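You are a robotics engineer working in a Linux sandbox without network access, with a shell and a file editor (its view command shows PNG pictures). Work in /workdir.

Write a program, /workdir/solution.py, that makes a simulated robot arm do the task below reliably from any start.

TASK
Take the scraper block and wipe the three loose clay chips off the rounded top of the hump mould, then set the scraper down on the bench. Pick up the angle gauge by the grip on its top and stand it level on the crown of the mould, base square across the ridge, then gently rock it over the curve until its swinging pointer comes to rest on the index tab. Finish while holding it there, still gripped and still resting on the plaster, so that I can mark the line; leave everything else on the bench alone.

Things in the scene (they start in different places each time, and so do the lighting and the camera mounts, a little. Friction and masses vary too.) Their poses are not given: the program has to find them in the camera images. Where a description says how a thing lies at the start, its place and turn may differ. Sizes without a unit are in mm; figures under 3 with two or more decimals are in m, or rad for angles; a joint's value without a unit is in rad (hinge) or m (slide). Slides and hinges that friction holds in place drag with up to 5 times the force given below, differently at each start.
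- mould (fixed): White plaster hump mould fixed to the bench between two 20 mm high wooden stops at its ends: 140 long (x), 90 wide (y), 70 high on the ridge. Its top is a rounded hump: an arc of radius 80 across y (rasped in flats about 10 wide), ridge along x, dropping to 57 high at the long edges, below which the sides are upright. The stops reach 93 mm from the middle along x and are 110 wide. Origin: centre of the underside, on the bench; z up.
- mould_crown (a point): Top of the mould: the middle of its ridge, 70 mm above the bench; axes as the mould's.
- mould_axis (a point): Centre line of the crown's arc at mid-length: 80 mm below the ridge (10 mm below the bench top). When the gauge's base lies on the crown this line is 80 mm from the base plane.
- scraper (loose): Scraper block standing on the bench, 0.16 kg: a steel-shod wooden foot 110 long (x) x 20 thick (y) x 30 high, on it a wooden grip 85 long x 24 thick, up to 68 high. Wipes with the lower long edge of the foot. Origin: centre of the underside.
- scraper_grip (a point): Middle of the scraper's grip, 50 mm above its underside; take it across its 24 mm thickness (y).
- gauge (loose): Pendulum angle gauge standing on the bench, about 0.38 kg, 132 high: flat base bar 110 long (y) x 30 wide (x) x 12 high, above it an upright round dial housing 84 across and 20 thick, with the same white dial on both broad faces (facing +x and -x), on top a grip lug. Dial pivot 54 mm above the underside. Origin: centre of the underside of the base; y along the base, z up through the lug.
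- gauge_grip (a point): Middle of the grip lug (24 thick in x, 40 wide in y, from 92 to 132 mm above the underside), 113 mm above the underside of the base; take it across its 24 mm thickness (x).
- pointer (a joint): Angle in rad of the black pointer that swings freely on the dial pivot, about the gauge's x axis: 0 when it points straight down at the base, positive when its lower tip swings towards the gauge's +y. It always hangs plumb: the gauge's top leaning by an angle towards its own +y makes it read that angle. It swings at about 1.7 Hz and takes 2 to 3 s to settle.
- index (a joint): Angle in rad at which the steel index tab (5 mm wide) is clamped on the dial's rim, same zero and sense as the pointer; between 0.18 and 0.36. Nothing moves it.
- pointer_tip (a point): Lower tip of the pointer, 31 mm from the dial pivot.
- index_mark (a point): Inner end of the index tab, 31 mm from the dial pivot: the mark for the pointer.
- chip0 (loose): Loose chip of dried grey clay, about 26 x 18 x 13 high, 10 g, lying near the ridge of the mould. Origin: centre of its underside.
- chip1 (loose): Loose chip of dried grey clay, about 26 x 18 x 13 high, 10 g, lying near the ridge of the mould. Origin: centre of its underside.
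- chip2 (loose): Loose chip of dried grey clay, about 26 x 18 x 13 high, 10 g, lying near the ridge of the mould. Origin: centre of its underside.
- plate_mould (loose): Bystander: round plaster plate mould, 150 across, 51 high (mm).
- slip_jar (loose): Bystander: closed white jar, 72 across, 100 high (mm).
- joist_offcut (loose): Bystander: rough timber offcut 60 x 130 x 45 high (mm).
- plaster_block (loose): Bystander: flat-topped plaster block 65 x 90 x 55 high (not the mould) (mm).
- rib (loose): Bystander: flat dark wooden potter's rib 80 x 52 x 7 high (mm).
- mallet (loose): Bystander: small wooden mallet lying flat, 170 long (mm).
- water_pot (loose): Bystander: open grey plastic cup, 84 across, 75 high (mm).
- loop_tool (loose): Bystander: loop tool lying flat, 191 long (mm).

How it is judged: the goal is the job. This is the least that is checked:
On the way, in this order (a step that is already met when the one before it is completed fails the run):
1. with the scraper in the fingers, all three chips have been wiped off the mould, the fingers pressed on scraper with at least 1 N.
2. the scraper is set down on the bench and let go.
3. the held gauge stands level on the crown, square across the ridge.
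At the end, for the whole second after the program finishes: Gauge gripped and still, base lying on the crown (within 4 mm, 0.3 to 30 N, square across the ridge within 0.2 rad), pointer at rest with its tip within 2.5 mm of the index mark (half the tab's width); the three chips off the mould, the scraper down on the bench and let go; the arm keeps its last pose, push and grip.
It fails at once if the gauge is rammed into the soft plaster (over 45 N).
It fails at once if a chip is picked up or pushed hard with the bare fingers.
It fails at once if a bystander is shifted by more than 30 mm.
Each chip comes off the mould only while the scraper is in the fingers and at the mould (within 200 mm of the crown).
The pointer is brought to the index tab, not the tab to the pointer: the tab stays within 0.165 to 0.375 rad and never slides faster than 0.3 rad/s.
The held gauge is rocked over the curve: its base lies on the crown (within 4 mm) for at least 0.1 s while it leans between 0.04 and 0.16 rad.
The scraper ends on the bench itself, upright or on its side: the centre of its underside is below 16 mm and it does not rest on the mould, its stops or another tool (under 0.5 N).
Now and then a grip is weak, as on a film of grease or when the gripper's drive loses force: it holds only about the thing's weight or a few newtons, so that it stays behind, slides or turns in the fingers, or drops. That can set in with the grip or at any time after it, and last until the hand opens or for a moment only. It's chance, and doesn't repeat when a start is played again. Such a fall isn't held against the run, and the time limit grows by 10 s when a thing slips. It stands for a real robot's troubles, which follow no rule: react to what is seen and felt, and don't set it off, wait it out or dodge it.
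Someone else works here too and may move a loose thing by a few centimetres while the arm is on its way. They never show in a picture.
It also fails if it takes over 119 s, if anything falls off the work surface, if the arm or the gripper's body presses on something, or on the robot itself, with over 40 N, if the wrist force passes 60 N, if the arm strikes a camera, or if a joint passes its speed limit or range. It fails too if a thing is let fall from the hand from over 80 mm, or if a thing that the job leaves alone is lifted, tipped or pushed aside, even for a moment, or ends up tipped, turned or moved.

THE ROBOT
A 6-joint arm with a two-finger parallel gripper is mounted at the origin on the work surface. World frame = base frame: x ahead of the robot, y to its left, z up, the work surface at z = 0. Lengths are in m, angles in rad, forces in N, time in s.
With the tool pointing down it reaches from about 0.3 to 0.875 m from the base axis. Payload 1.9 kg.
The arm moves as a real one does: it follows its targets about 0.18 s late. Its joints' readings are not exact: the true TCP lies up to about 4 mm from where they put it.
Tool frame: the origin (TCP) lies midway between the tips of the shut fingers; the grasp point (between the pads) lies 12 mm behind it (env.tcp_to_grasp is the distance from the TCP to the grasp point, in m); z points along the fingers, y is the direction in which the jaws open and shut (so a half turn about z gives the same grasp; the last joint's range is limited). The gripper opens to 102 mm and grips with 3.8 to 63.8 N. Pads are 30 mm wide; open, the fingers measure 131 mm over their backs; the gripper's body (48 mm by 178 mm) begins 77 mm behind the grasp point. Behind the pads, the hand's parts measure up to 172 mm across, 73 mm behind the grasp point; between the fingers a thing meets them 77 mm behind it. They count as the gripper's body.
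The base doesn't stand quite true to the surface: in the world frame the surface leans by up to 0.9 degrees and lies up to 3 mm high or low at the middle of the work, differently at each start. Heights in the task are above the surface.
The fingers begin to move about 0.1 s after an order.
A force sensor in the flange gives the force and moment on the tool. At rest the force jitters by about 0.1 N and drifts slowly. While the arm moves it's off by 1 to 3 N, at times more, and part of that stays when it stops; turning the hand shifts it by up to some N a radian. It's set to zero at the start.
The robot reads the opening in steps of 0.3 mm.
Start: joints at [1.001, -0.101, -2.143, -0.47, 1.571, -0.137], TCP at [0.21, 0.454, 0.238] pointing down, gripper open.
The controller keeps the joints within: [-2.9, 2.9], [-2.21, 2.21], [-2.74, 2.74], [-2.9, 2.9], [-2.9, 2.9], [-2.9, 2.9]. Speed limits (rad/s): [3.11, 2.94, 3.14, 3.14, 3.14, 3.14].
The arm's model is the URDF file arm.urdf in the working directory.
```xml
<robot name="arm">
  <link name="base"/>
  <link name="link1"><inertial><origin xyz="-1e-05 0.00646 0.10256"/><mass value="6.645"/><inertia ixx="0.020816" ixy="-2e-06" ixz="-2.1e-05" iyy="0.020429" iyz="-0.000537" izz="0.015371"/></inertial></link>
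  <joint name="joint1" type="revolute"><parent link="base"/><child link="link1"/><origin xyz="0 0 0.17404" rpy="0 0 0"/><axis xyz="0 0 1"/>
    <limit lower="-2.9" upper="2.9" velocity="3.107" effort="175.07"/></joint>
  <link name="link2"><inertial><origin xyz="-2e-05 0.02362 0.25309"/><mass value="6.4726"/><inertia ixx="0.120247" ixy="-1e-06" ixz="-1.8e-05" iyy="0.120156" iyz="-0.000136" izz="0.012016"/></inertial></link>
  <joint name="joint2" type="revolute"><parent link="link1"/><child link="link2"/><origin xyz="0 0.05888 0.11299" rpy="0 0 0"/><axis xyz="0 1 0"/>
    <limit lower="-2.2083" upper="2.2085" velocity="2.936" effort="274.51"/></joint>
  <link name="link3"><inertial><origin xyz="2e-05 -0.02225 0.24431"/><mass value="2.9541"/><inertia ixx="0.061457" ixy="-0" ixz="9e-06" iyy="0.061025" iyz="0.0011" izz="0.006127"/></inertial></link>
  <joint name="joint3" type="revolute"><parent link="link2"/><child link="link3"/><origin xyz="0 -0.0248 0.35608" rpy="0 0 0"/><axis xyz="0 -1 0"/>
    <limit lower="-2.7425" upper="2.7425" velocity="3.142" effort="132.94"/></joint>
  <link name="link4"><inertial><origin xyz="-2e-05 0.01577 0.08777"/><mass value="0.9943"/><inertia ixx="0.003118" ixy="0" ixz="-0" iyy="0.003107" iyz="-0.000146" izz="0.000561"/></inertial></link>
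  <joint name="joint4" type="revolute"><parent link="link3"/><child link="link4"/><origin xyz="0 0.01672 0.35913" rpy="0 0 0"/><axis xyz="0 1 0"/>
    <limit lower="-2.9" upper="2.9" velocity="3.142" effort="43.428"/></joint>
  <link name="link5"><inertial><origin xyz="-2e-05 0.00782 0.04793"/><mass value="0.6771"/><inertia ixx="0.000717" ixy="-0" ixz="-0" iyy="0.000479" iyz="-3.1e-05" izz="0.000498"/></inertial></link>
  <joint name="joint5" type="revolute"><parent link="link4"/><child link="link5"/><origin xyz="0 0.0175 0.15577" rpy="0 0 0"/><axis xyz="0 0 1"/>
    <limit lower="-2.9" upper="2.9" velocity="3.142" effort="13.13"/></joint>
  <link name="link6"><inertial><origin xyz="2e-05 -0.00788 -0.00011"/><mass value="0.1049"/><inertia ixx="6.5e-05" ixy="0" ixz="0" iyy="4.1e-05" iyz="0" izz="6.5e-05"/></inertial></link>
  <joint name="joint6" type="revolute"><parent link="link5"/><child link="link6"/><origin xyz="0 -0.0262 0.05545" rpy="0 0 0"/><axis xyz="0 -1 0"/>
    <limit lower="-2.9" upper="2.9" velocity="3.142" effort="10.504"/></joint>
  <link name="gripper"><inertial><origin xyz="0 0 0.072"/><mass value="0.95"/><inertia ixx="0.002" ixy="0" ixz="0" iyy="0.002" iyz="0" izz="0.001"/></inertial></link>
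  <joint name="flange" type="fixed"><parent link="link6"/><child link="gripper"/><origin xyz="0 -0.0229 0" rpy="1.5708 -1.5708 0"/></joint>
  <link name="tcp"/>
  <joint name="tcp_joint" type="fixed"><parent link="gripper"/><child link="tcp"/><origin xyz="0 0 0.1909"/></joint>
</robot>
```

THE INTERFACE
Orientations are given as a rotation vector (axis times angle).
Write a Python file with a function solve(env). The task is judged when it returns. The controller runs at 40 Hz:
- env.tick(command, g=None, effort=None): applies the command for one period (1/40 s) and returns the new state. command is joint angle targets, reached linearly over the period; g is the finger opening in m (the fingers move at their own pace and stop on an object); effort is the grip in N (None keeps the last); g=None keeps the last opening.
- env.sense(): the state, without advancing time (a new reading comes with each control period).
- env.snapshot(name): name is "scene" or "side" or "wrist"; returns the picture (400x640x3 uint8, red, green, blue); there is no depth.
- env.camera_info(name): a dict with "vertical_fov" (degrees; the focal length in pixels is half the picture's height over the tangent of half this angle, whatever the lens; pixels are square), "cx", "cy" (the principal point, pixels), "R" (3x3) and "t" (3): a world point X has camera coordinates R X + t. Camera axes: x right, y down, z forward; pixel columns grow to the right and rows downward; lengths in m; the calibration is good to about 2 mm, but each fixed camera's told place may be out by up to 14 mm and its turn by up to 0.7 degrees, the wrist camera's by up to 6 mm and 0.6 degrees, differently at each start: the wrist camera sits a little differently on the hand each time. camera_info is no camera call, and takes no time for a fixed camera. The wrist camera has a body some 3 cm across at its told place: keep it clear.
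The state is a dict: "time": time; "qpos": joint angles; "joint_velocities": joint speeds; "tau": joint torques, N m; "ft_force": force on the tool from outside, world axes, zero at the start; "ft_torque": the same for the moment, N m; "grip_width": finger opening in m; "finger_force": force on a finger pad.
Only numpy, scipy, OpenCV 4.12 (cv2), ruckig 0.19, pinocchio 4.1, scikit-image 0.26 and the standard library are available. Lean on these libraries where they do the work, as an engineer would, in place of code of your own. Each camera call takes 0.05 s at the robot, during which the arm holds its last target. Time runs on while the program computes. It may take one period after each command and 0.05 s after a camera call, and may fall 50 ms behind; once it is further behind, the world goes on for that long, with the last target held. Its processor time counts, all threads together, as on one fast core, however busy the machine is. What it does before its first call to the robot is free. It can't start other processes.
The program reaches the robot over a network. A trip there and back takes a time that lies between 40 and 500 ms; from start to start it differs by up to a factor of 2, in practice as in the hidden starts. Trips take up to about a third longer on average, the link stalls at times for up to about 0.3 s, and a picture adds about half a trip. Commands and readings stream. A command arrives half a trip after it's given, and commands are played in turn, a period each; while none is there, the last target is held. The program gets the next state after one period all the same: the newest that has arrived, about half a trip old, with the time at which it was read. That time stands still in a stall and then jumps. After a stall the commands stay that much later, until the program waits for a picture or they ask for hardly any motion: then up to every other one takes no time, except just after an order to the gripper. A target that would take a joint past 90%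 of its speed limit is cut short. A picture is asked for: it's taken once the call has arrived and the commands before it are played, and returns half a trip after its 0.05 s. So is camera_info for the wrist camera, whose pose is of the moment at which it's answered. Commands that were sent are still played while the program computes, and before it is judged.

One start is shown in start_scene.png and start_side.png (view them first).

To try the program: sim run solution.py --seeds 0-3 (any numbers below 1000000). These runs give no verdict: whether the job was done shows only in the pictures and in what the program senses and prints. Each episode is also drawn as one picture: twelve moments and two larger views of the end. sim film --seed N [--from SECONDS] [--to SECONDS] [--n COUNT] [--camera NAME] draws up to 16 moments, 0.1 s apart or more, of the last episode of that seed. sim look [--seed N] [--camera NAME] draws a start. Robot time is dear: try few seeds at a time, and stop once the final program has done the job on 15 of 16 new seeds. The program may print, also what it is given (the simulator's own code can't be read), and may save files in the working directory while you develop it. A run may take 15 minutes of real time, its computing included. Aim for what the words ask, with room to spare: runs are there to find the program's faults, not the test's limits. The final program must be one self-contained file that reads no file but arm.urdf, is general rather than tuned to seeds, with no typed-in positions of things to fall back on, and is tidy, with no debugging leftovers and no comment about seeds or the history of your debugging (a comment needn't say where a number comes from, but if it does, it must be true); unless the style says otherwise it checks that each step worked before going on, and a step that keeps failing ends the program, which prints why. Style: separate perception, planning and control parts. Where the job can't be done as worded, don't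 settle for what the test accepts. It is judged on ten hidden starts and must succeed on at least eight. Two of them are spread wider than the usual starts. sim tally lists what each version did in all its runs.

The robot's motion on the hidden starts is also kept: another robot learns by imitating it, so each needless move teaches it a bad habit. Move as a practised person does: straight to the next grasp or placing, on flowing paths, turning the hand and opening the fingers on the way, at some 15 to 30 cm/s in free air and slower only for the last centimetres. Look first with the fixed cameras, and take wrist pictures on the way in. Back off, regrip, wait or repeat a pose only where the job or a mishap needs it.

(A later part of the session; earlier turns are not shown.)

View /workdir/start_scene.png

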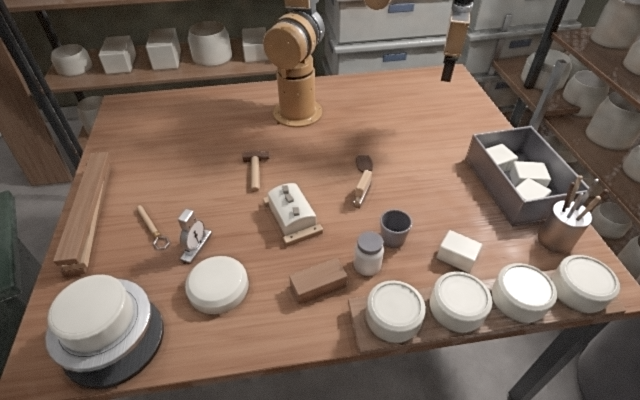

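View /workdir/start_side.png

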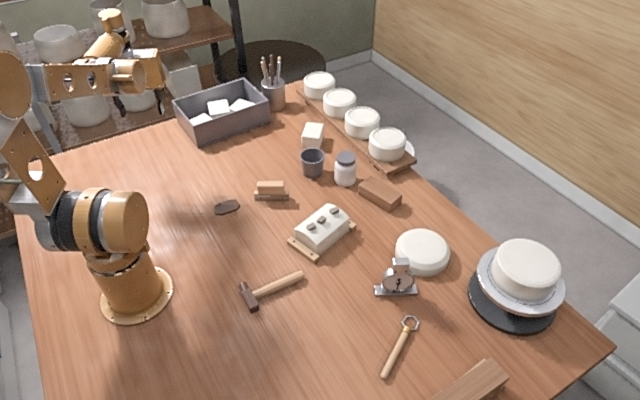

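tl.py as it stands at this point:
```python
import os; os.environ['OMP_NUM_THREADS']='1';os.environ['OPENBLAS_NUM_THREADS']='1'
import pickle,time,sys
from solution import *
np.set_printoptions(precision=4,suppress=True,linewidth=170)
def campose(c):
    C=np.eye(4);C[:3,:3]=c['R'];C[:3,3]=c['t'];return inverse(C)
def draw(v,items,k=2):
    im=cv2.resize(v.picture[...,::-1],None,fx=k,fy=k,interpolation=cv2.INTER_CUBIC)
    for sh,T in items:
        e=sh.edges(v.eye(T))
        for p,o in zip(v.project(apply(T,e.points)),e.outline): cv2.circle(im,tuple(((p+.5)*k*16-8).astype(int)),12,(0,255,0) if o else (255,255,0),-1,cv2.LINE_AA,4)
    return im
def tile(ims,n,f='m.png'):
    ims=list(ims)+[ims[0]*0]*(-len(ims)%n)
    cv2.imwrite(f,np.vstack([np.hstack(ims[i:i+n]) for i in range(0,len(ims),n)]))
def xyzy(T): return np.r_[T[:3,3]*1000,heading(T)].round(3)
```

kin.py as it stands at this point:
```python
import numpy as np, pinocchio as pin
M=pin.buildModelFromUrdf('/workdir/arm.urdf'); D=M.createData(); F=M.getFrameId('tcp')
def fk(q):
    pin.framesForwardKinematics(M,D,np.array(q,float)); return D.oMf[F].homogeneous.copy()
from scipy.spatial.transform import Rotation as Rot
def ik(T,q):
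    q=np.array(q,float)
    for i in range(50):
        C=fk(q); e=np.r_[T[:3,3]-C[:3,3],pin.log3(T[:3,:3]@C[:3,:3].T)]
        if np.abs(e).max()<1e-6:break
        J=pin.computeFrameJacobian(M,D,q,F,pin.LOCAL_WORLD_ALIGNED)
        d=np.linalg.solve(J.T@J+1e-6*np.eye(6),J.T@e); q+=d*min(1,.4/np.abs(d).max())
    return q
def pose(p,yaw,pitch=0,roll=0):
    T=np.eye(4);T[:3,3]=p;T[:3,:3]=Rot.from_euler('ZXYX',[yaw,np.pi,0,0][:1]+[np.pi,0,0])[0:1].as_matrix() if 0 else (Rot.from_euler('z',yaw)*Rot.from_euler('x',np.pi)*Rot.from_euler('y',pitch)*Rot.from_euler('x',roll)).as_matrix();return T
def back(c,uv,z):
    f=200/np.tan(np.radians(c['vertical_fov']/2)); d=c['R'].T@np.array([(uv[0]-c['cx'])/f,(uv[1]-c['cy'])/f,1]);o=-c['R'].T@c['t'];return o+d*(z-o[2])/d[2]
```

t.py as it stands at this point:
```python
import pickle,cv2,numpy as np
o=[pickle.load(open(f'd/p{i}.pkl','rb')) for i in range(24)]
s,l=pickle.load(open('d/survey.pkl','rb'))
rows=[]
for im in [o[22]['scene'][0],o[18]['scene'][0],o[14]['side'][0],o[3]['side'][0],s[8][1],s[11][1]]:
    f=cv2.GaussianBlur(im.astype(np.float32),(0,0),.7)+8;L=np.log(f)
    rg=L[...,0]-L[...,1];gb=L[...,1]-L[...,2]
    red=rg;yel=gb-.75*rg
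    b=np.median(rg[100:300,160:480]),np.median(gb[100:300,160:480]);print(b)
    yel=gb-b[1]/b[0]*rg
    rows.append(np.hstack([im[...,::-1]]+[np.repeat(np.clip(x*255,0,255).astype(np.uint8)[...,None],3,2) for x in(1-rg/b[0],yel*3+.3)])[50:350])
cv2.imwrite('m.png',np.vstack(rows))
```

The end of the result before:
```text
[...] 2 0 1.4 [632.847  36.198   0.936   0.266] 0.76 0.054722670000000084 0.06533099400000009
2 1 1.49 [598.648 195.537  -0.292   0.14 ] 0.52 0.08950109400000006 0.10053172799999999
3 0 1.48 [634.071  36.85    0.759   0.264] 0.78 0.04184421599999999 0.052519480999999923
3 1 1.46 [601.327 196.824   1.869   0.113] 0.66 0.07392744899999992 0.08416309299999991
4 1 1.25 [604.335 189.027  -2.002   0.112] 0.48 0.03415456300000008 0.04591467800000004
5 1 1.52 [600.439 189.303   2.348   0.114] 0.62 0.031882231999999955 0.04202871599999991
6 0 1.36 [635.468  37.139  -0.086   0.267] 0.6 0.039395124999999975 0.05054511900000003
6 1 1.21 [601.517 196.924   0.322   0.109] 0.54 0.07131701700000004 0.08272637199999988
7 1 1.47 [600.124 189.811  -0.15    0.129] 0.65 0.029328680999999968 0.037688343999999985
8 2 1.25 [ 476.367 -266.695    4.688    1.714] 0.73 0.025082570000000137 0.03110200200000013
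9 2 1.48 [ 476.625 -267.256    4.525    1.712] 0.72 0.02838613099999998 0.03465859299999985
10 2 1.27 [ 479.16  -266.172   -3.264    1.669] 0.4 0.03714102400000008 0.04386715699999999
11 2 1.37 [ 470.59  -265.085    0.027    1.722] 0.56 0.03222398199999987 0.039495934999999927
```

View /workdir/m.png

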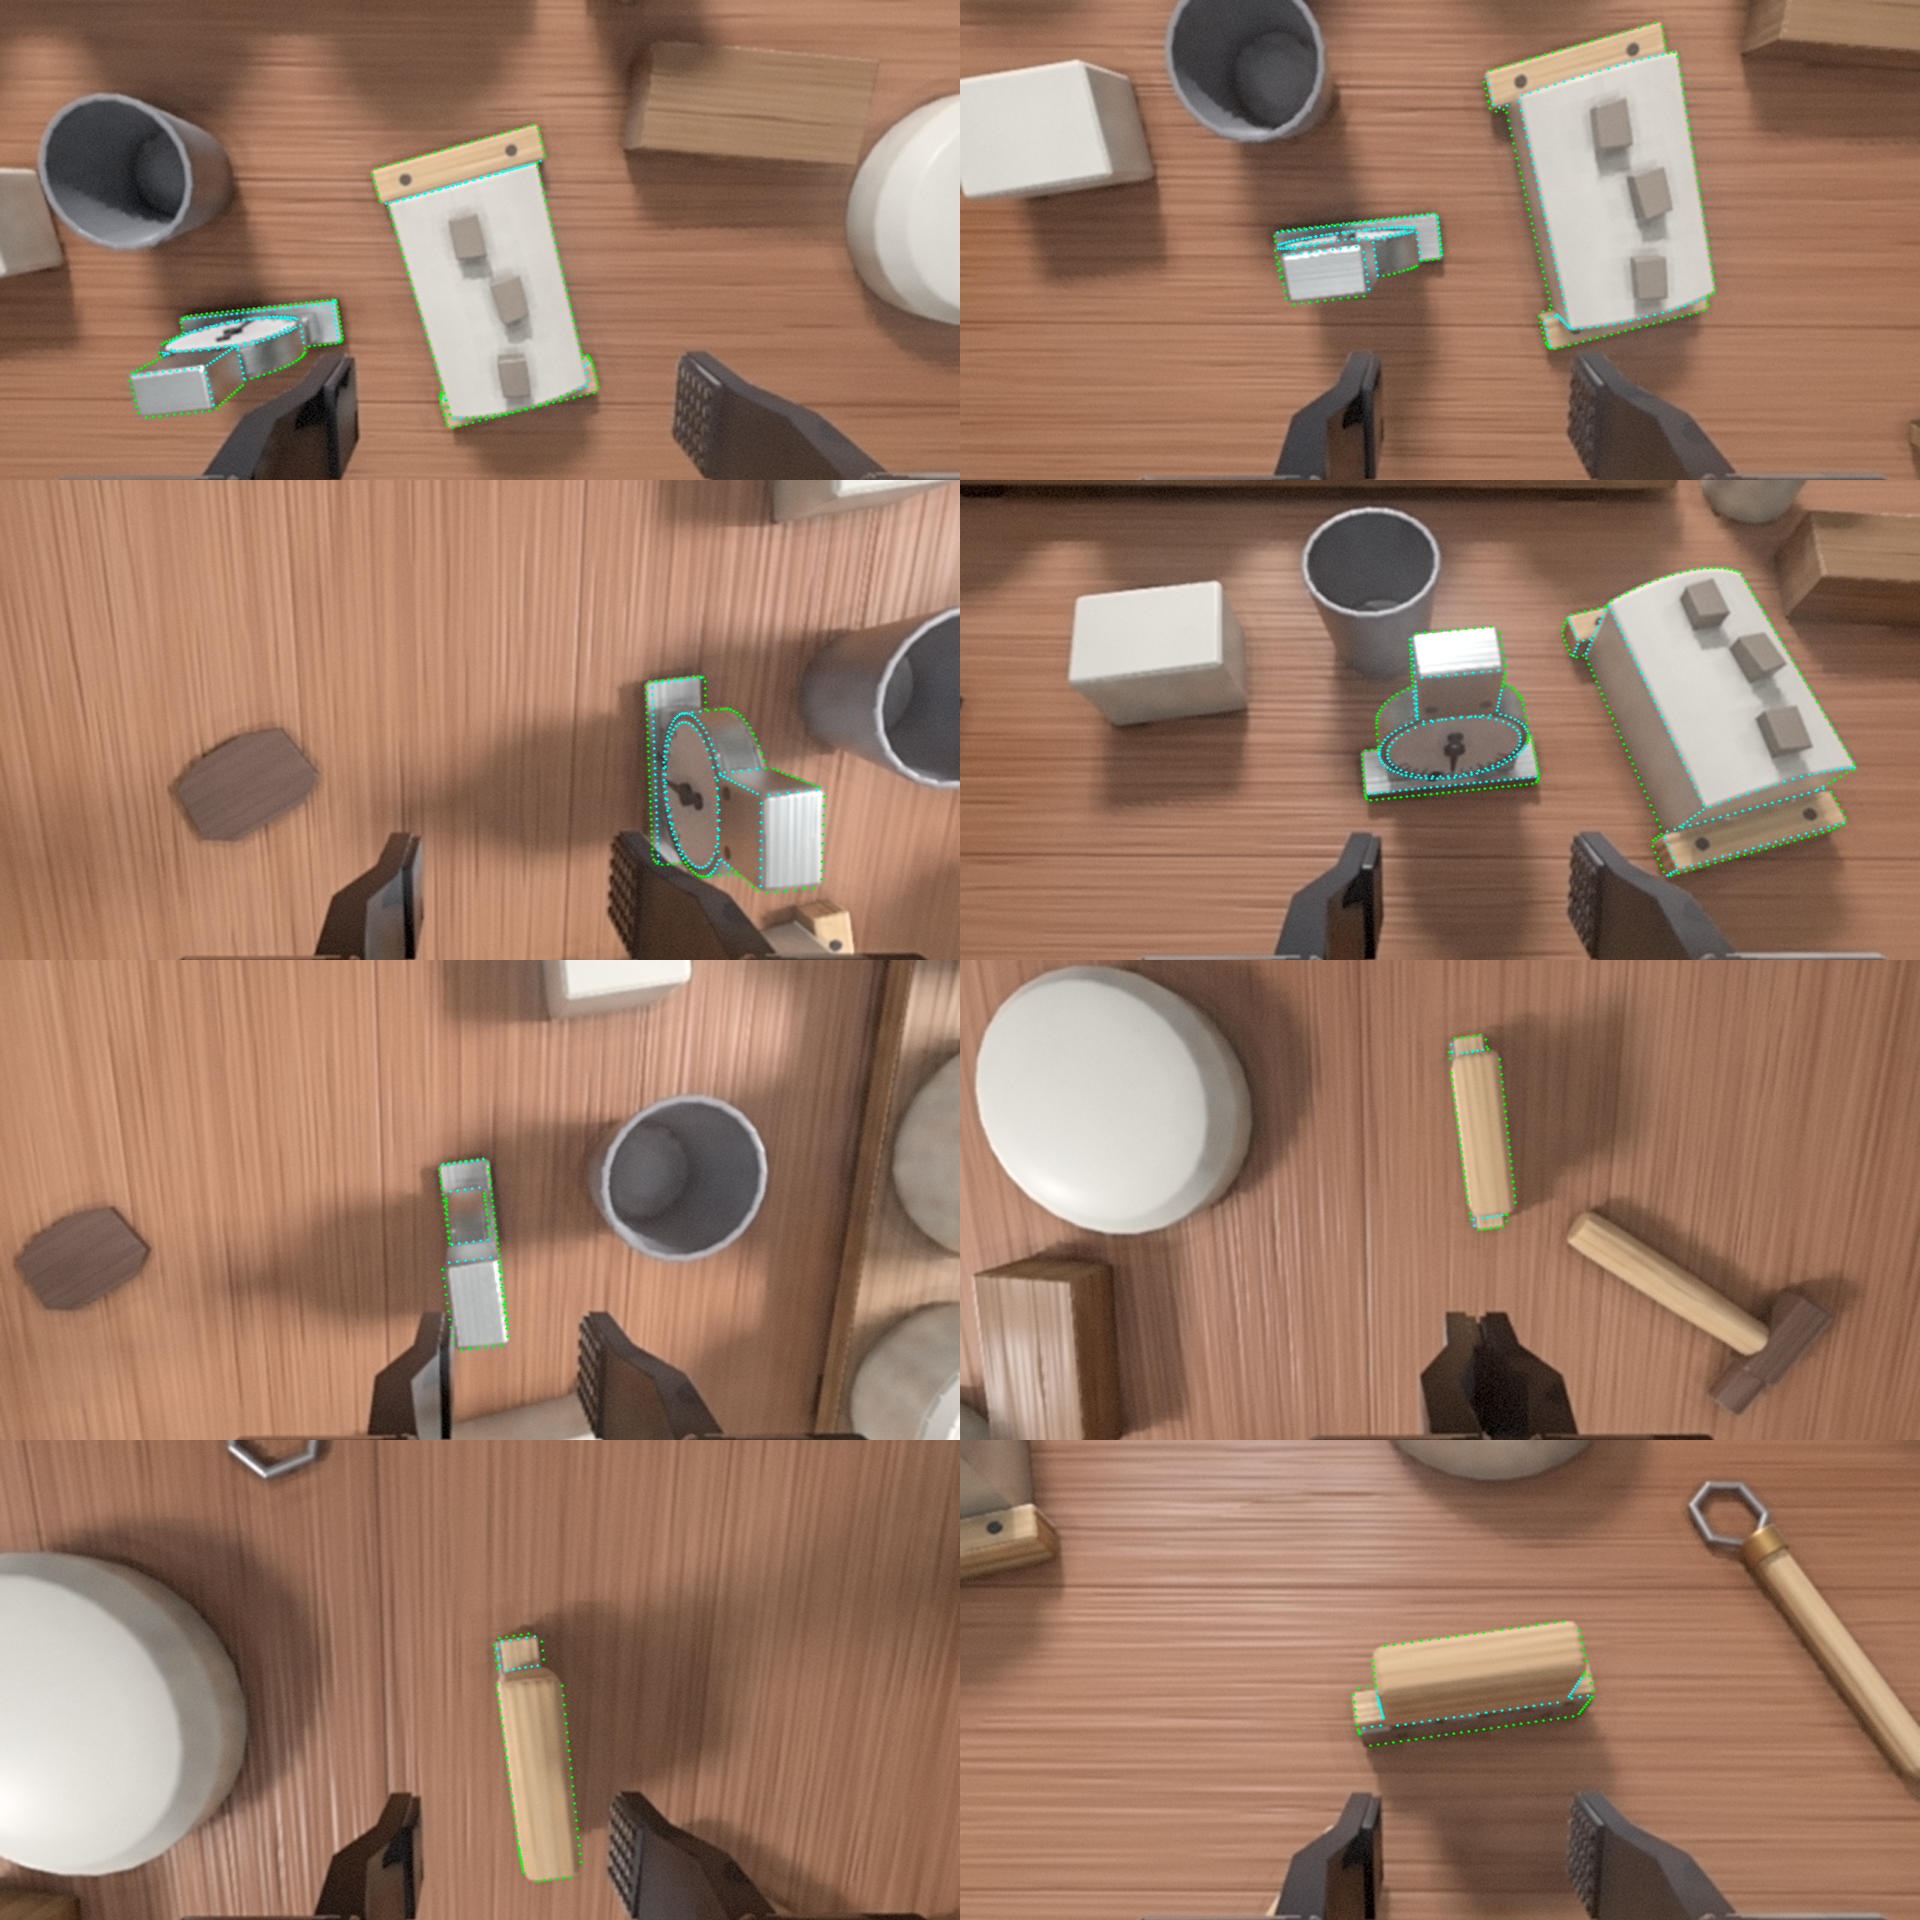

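```bash
cd /workdir; cat > t3.py <<'E'
from tl import *
import kin
from scipy.optimize import least_squares
s,l=pickle.load(open('d/survey.pkl','rb'))
C0=inverse(kin.fk(s[2][2]['qpos']))@campose(s[2][3])
G={MOULD:standing(.634,.037,0,.265),GAUGE:standing(.600,.193,0,.113),SCRAPER:standing(.475,-.266,0.002,1.715)}
S=list(G)
L=[(1,[MOULD]),(2,[MOULD,GAUGE]),(3,[MOULD,GAUGE]),(4,[GAUGE]),(5,[GAUGE]),(6,[MOULD,GAUGE]),(7,[GAUGE]),(8,[SCRAPER]),(9,[SCRAPER]),(10,[SCRAPER]),(11,[SCRAPER])]
b=np.zeros((400,640),bool);b[320:]=1
V={i:View(s[i+2][1],s[i+2][3],np.eye(4),b) for i,_ in L};H={i:kin.fk(s[i+2][2]['qpos']) for i in V}
x=np.zeros(26)
def setv(x):
    for i in V: V[i].pose=H[i]@twist(np.r_[x[:3],0,0,0])@C0@twist(np.r_[0,0,0,x[3:6]])
    return {sh:G[sh]@twist(x[6+6*k:12+6*k]) for k,sh in enumerate(S)}
def proj(v,P,x):
    p=(v.project(P)-v.centre)/v.focal
    return v.centre+v.focal*p*(1+x[24]*dot(p,p)+x[25])[:,None]
for it in range(4):
    P=setv(x);obs=[]
    for i,shs in L:
        for sh in shs:
            v=V[i];T=P[sh]
            if it<2: T=fit(v,sh,best_near([v],sh,T,.012,.002,[0])[1],[.01,.01,.003,.01,.01,.02]).pose
            e=sh.edges(v.eye(T));at,n=v.normals(T,e);o,w=edge_offsets(v,at,n,3);obs.append((v,sh,e.points,at+o[:,None]*n,n,w))
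    def r(x):
        P=setv(x);return np.concatenate([dot(proj(v,apply(P[sh],p),x)-a,n)*w for v,sh,p,a,n,w in obs]+[x[:3]/.004,x[3:6]/.006,x[25:]/1e-5])
    R=least_squares(r,x,loss='cauchy',f_scale=.6,x_scale=.001);x=R.x;print(x[:6]*1e3,x[24:],np.median(abs(R.fun)))
P=setv(x)
for sh in S:print(xyzy(P[sh]),P[sh][:3,2])
pickle.dump((twist(np.r_[x[:3],0,0,0])@C0@twist(np.r_[0,0,0,x[3:6]]),C0),open('d/mount1.pkl','wb'))
for i,shs in L:
    for sh in shs: print(i,S.index(sh),xyzy(fit(V[i],sh,P[sh],[.01,.01,.01,.003,.003,.1]).pose)-xyzy(P[sh]))
ims=[]
for i,sh in [(8,SCRAPER),(9,SCRAPER),(10,SCRAPER),(11,SCRAPER),(4,GAUGE),(6,GAUGE)]:
    c=(V[i].project(apply(P[sh],[0,0,.05]))*5).astype(int);ims.append(draw(V[i],[(sh,P[sh])],5)[c[1]-450:c[1]+450,c[0]-330:c[0]+330])
tile(ims,3)
E
python t3.py
```

View /workdir/m.png

```text
[ 2.7506  4.9057 -0.1166  0.3423 -3.4768 -1.1199] [-0.0084  0.    ] 0.4705209359634273
[ 2.8055  5.3448 -0.2629  0.2985 -4.6749 -1.205 ] [-0.0076  0.    ] 0.4631264182317074
[ 2.7331  5.202  -0.1217  0.4476 -3.8866 -0.7921] [-0.006  0.   ] 0.4619011893488686
[ 2.8136  5.1195 -0.0343  0.049  -3.5297 -0.6506] [-0.0058  0.    ] 0.45604971307393827
[637.258  33.678   2.127   0.265] [ 0.0101 -0.0018  0.9999]
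[603.637 193.03    2.574   0.115] [ 0.0173 -0.0047  0.9998]
[ 472.782 -269.5      3.533    1.713] [-0.0124 -0.0018  0.9999]
1 0 [ 0.283  0.212 -0.836 -0.001]
2 0 [-0.231 -0.028 -1.245  0.001]
2 1 [-2.415  3.808 -6.435  0.013]
3 0 [-0.4   -0.572 -1.699 -0.001]
3 1 [-0.05   0.187 -5.162 -0.007]
4 1 [ 2.284 -1.037 -5.115 -0.014]
5 1 [-0.022 -0.807 -1.485  0.   ]
6 0 [ 0.647 -0.211 -0.943  0.001]
6 1 [ 0.027  0.151 -0.663 -0.002]
7 1 [-0.478 -0.542 -5.738  0.008]
8 2 [ 0.127 -0.002  0.836  0.001]
9 2 [ 0.048 -0.41   0.684 -0.001]
10 2 [-0.324 -0.07   0.772 -0.009]
11 2 [ 1.198  0.154 -2.327  0.009]
```

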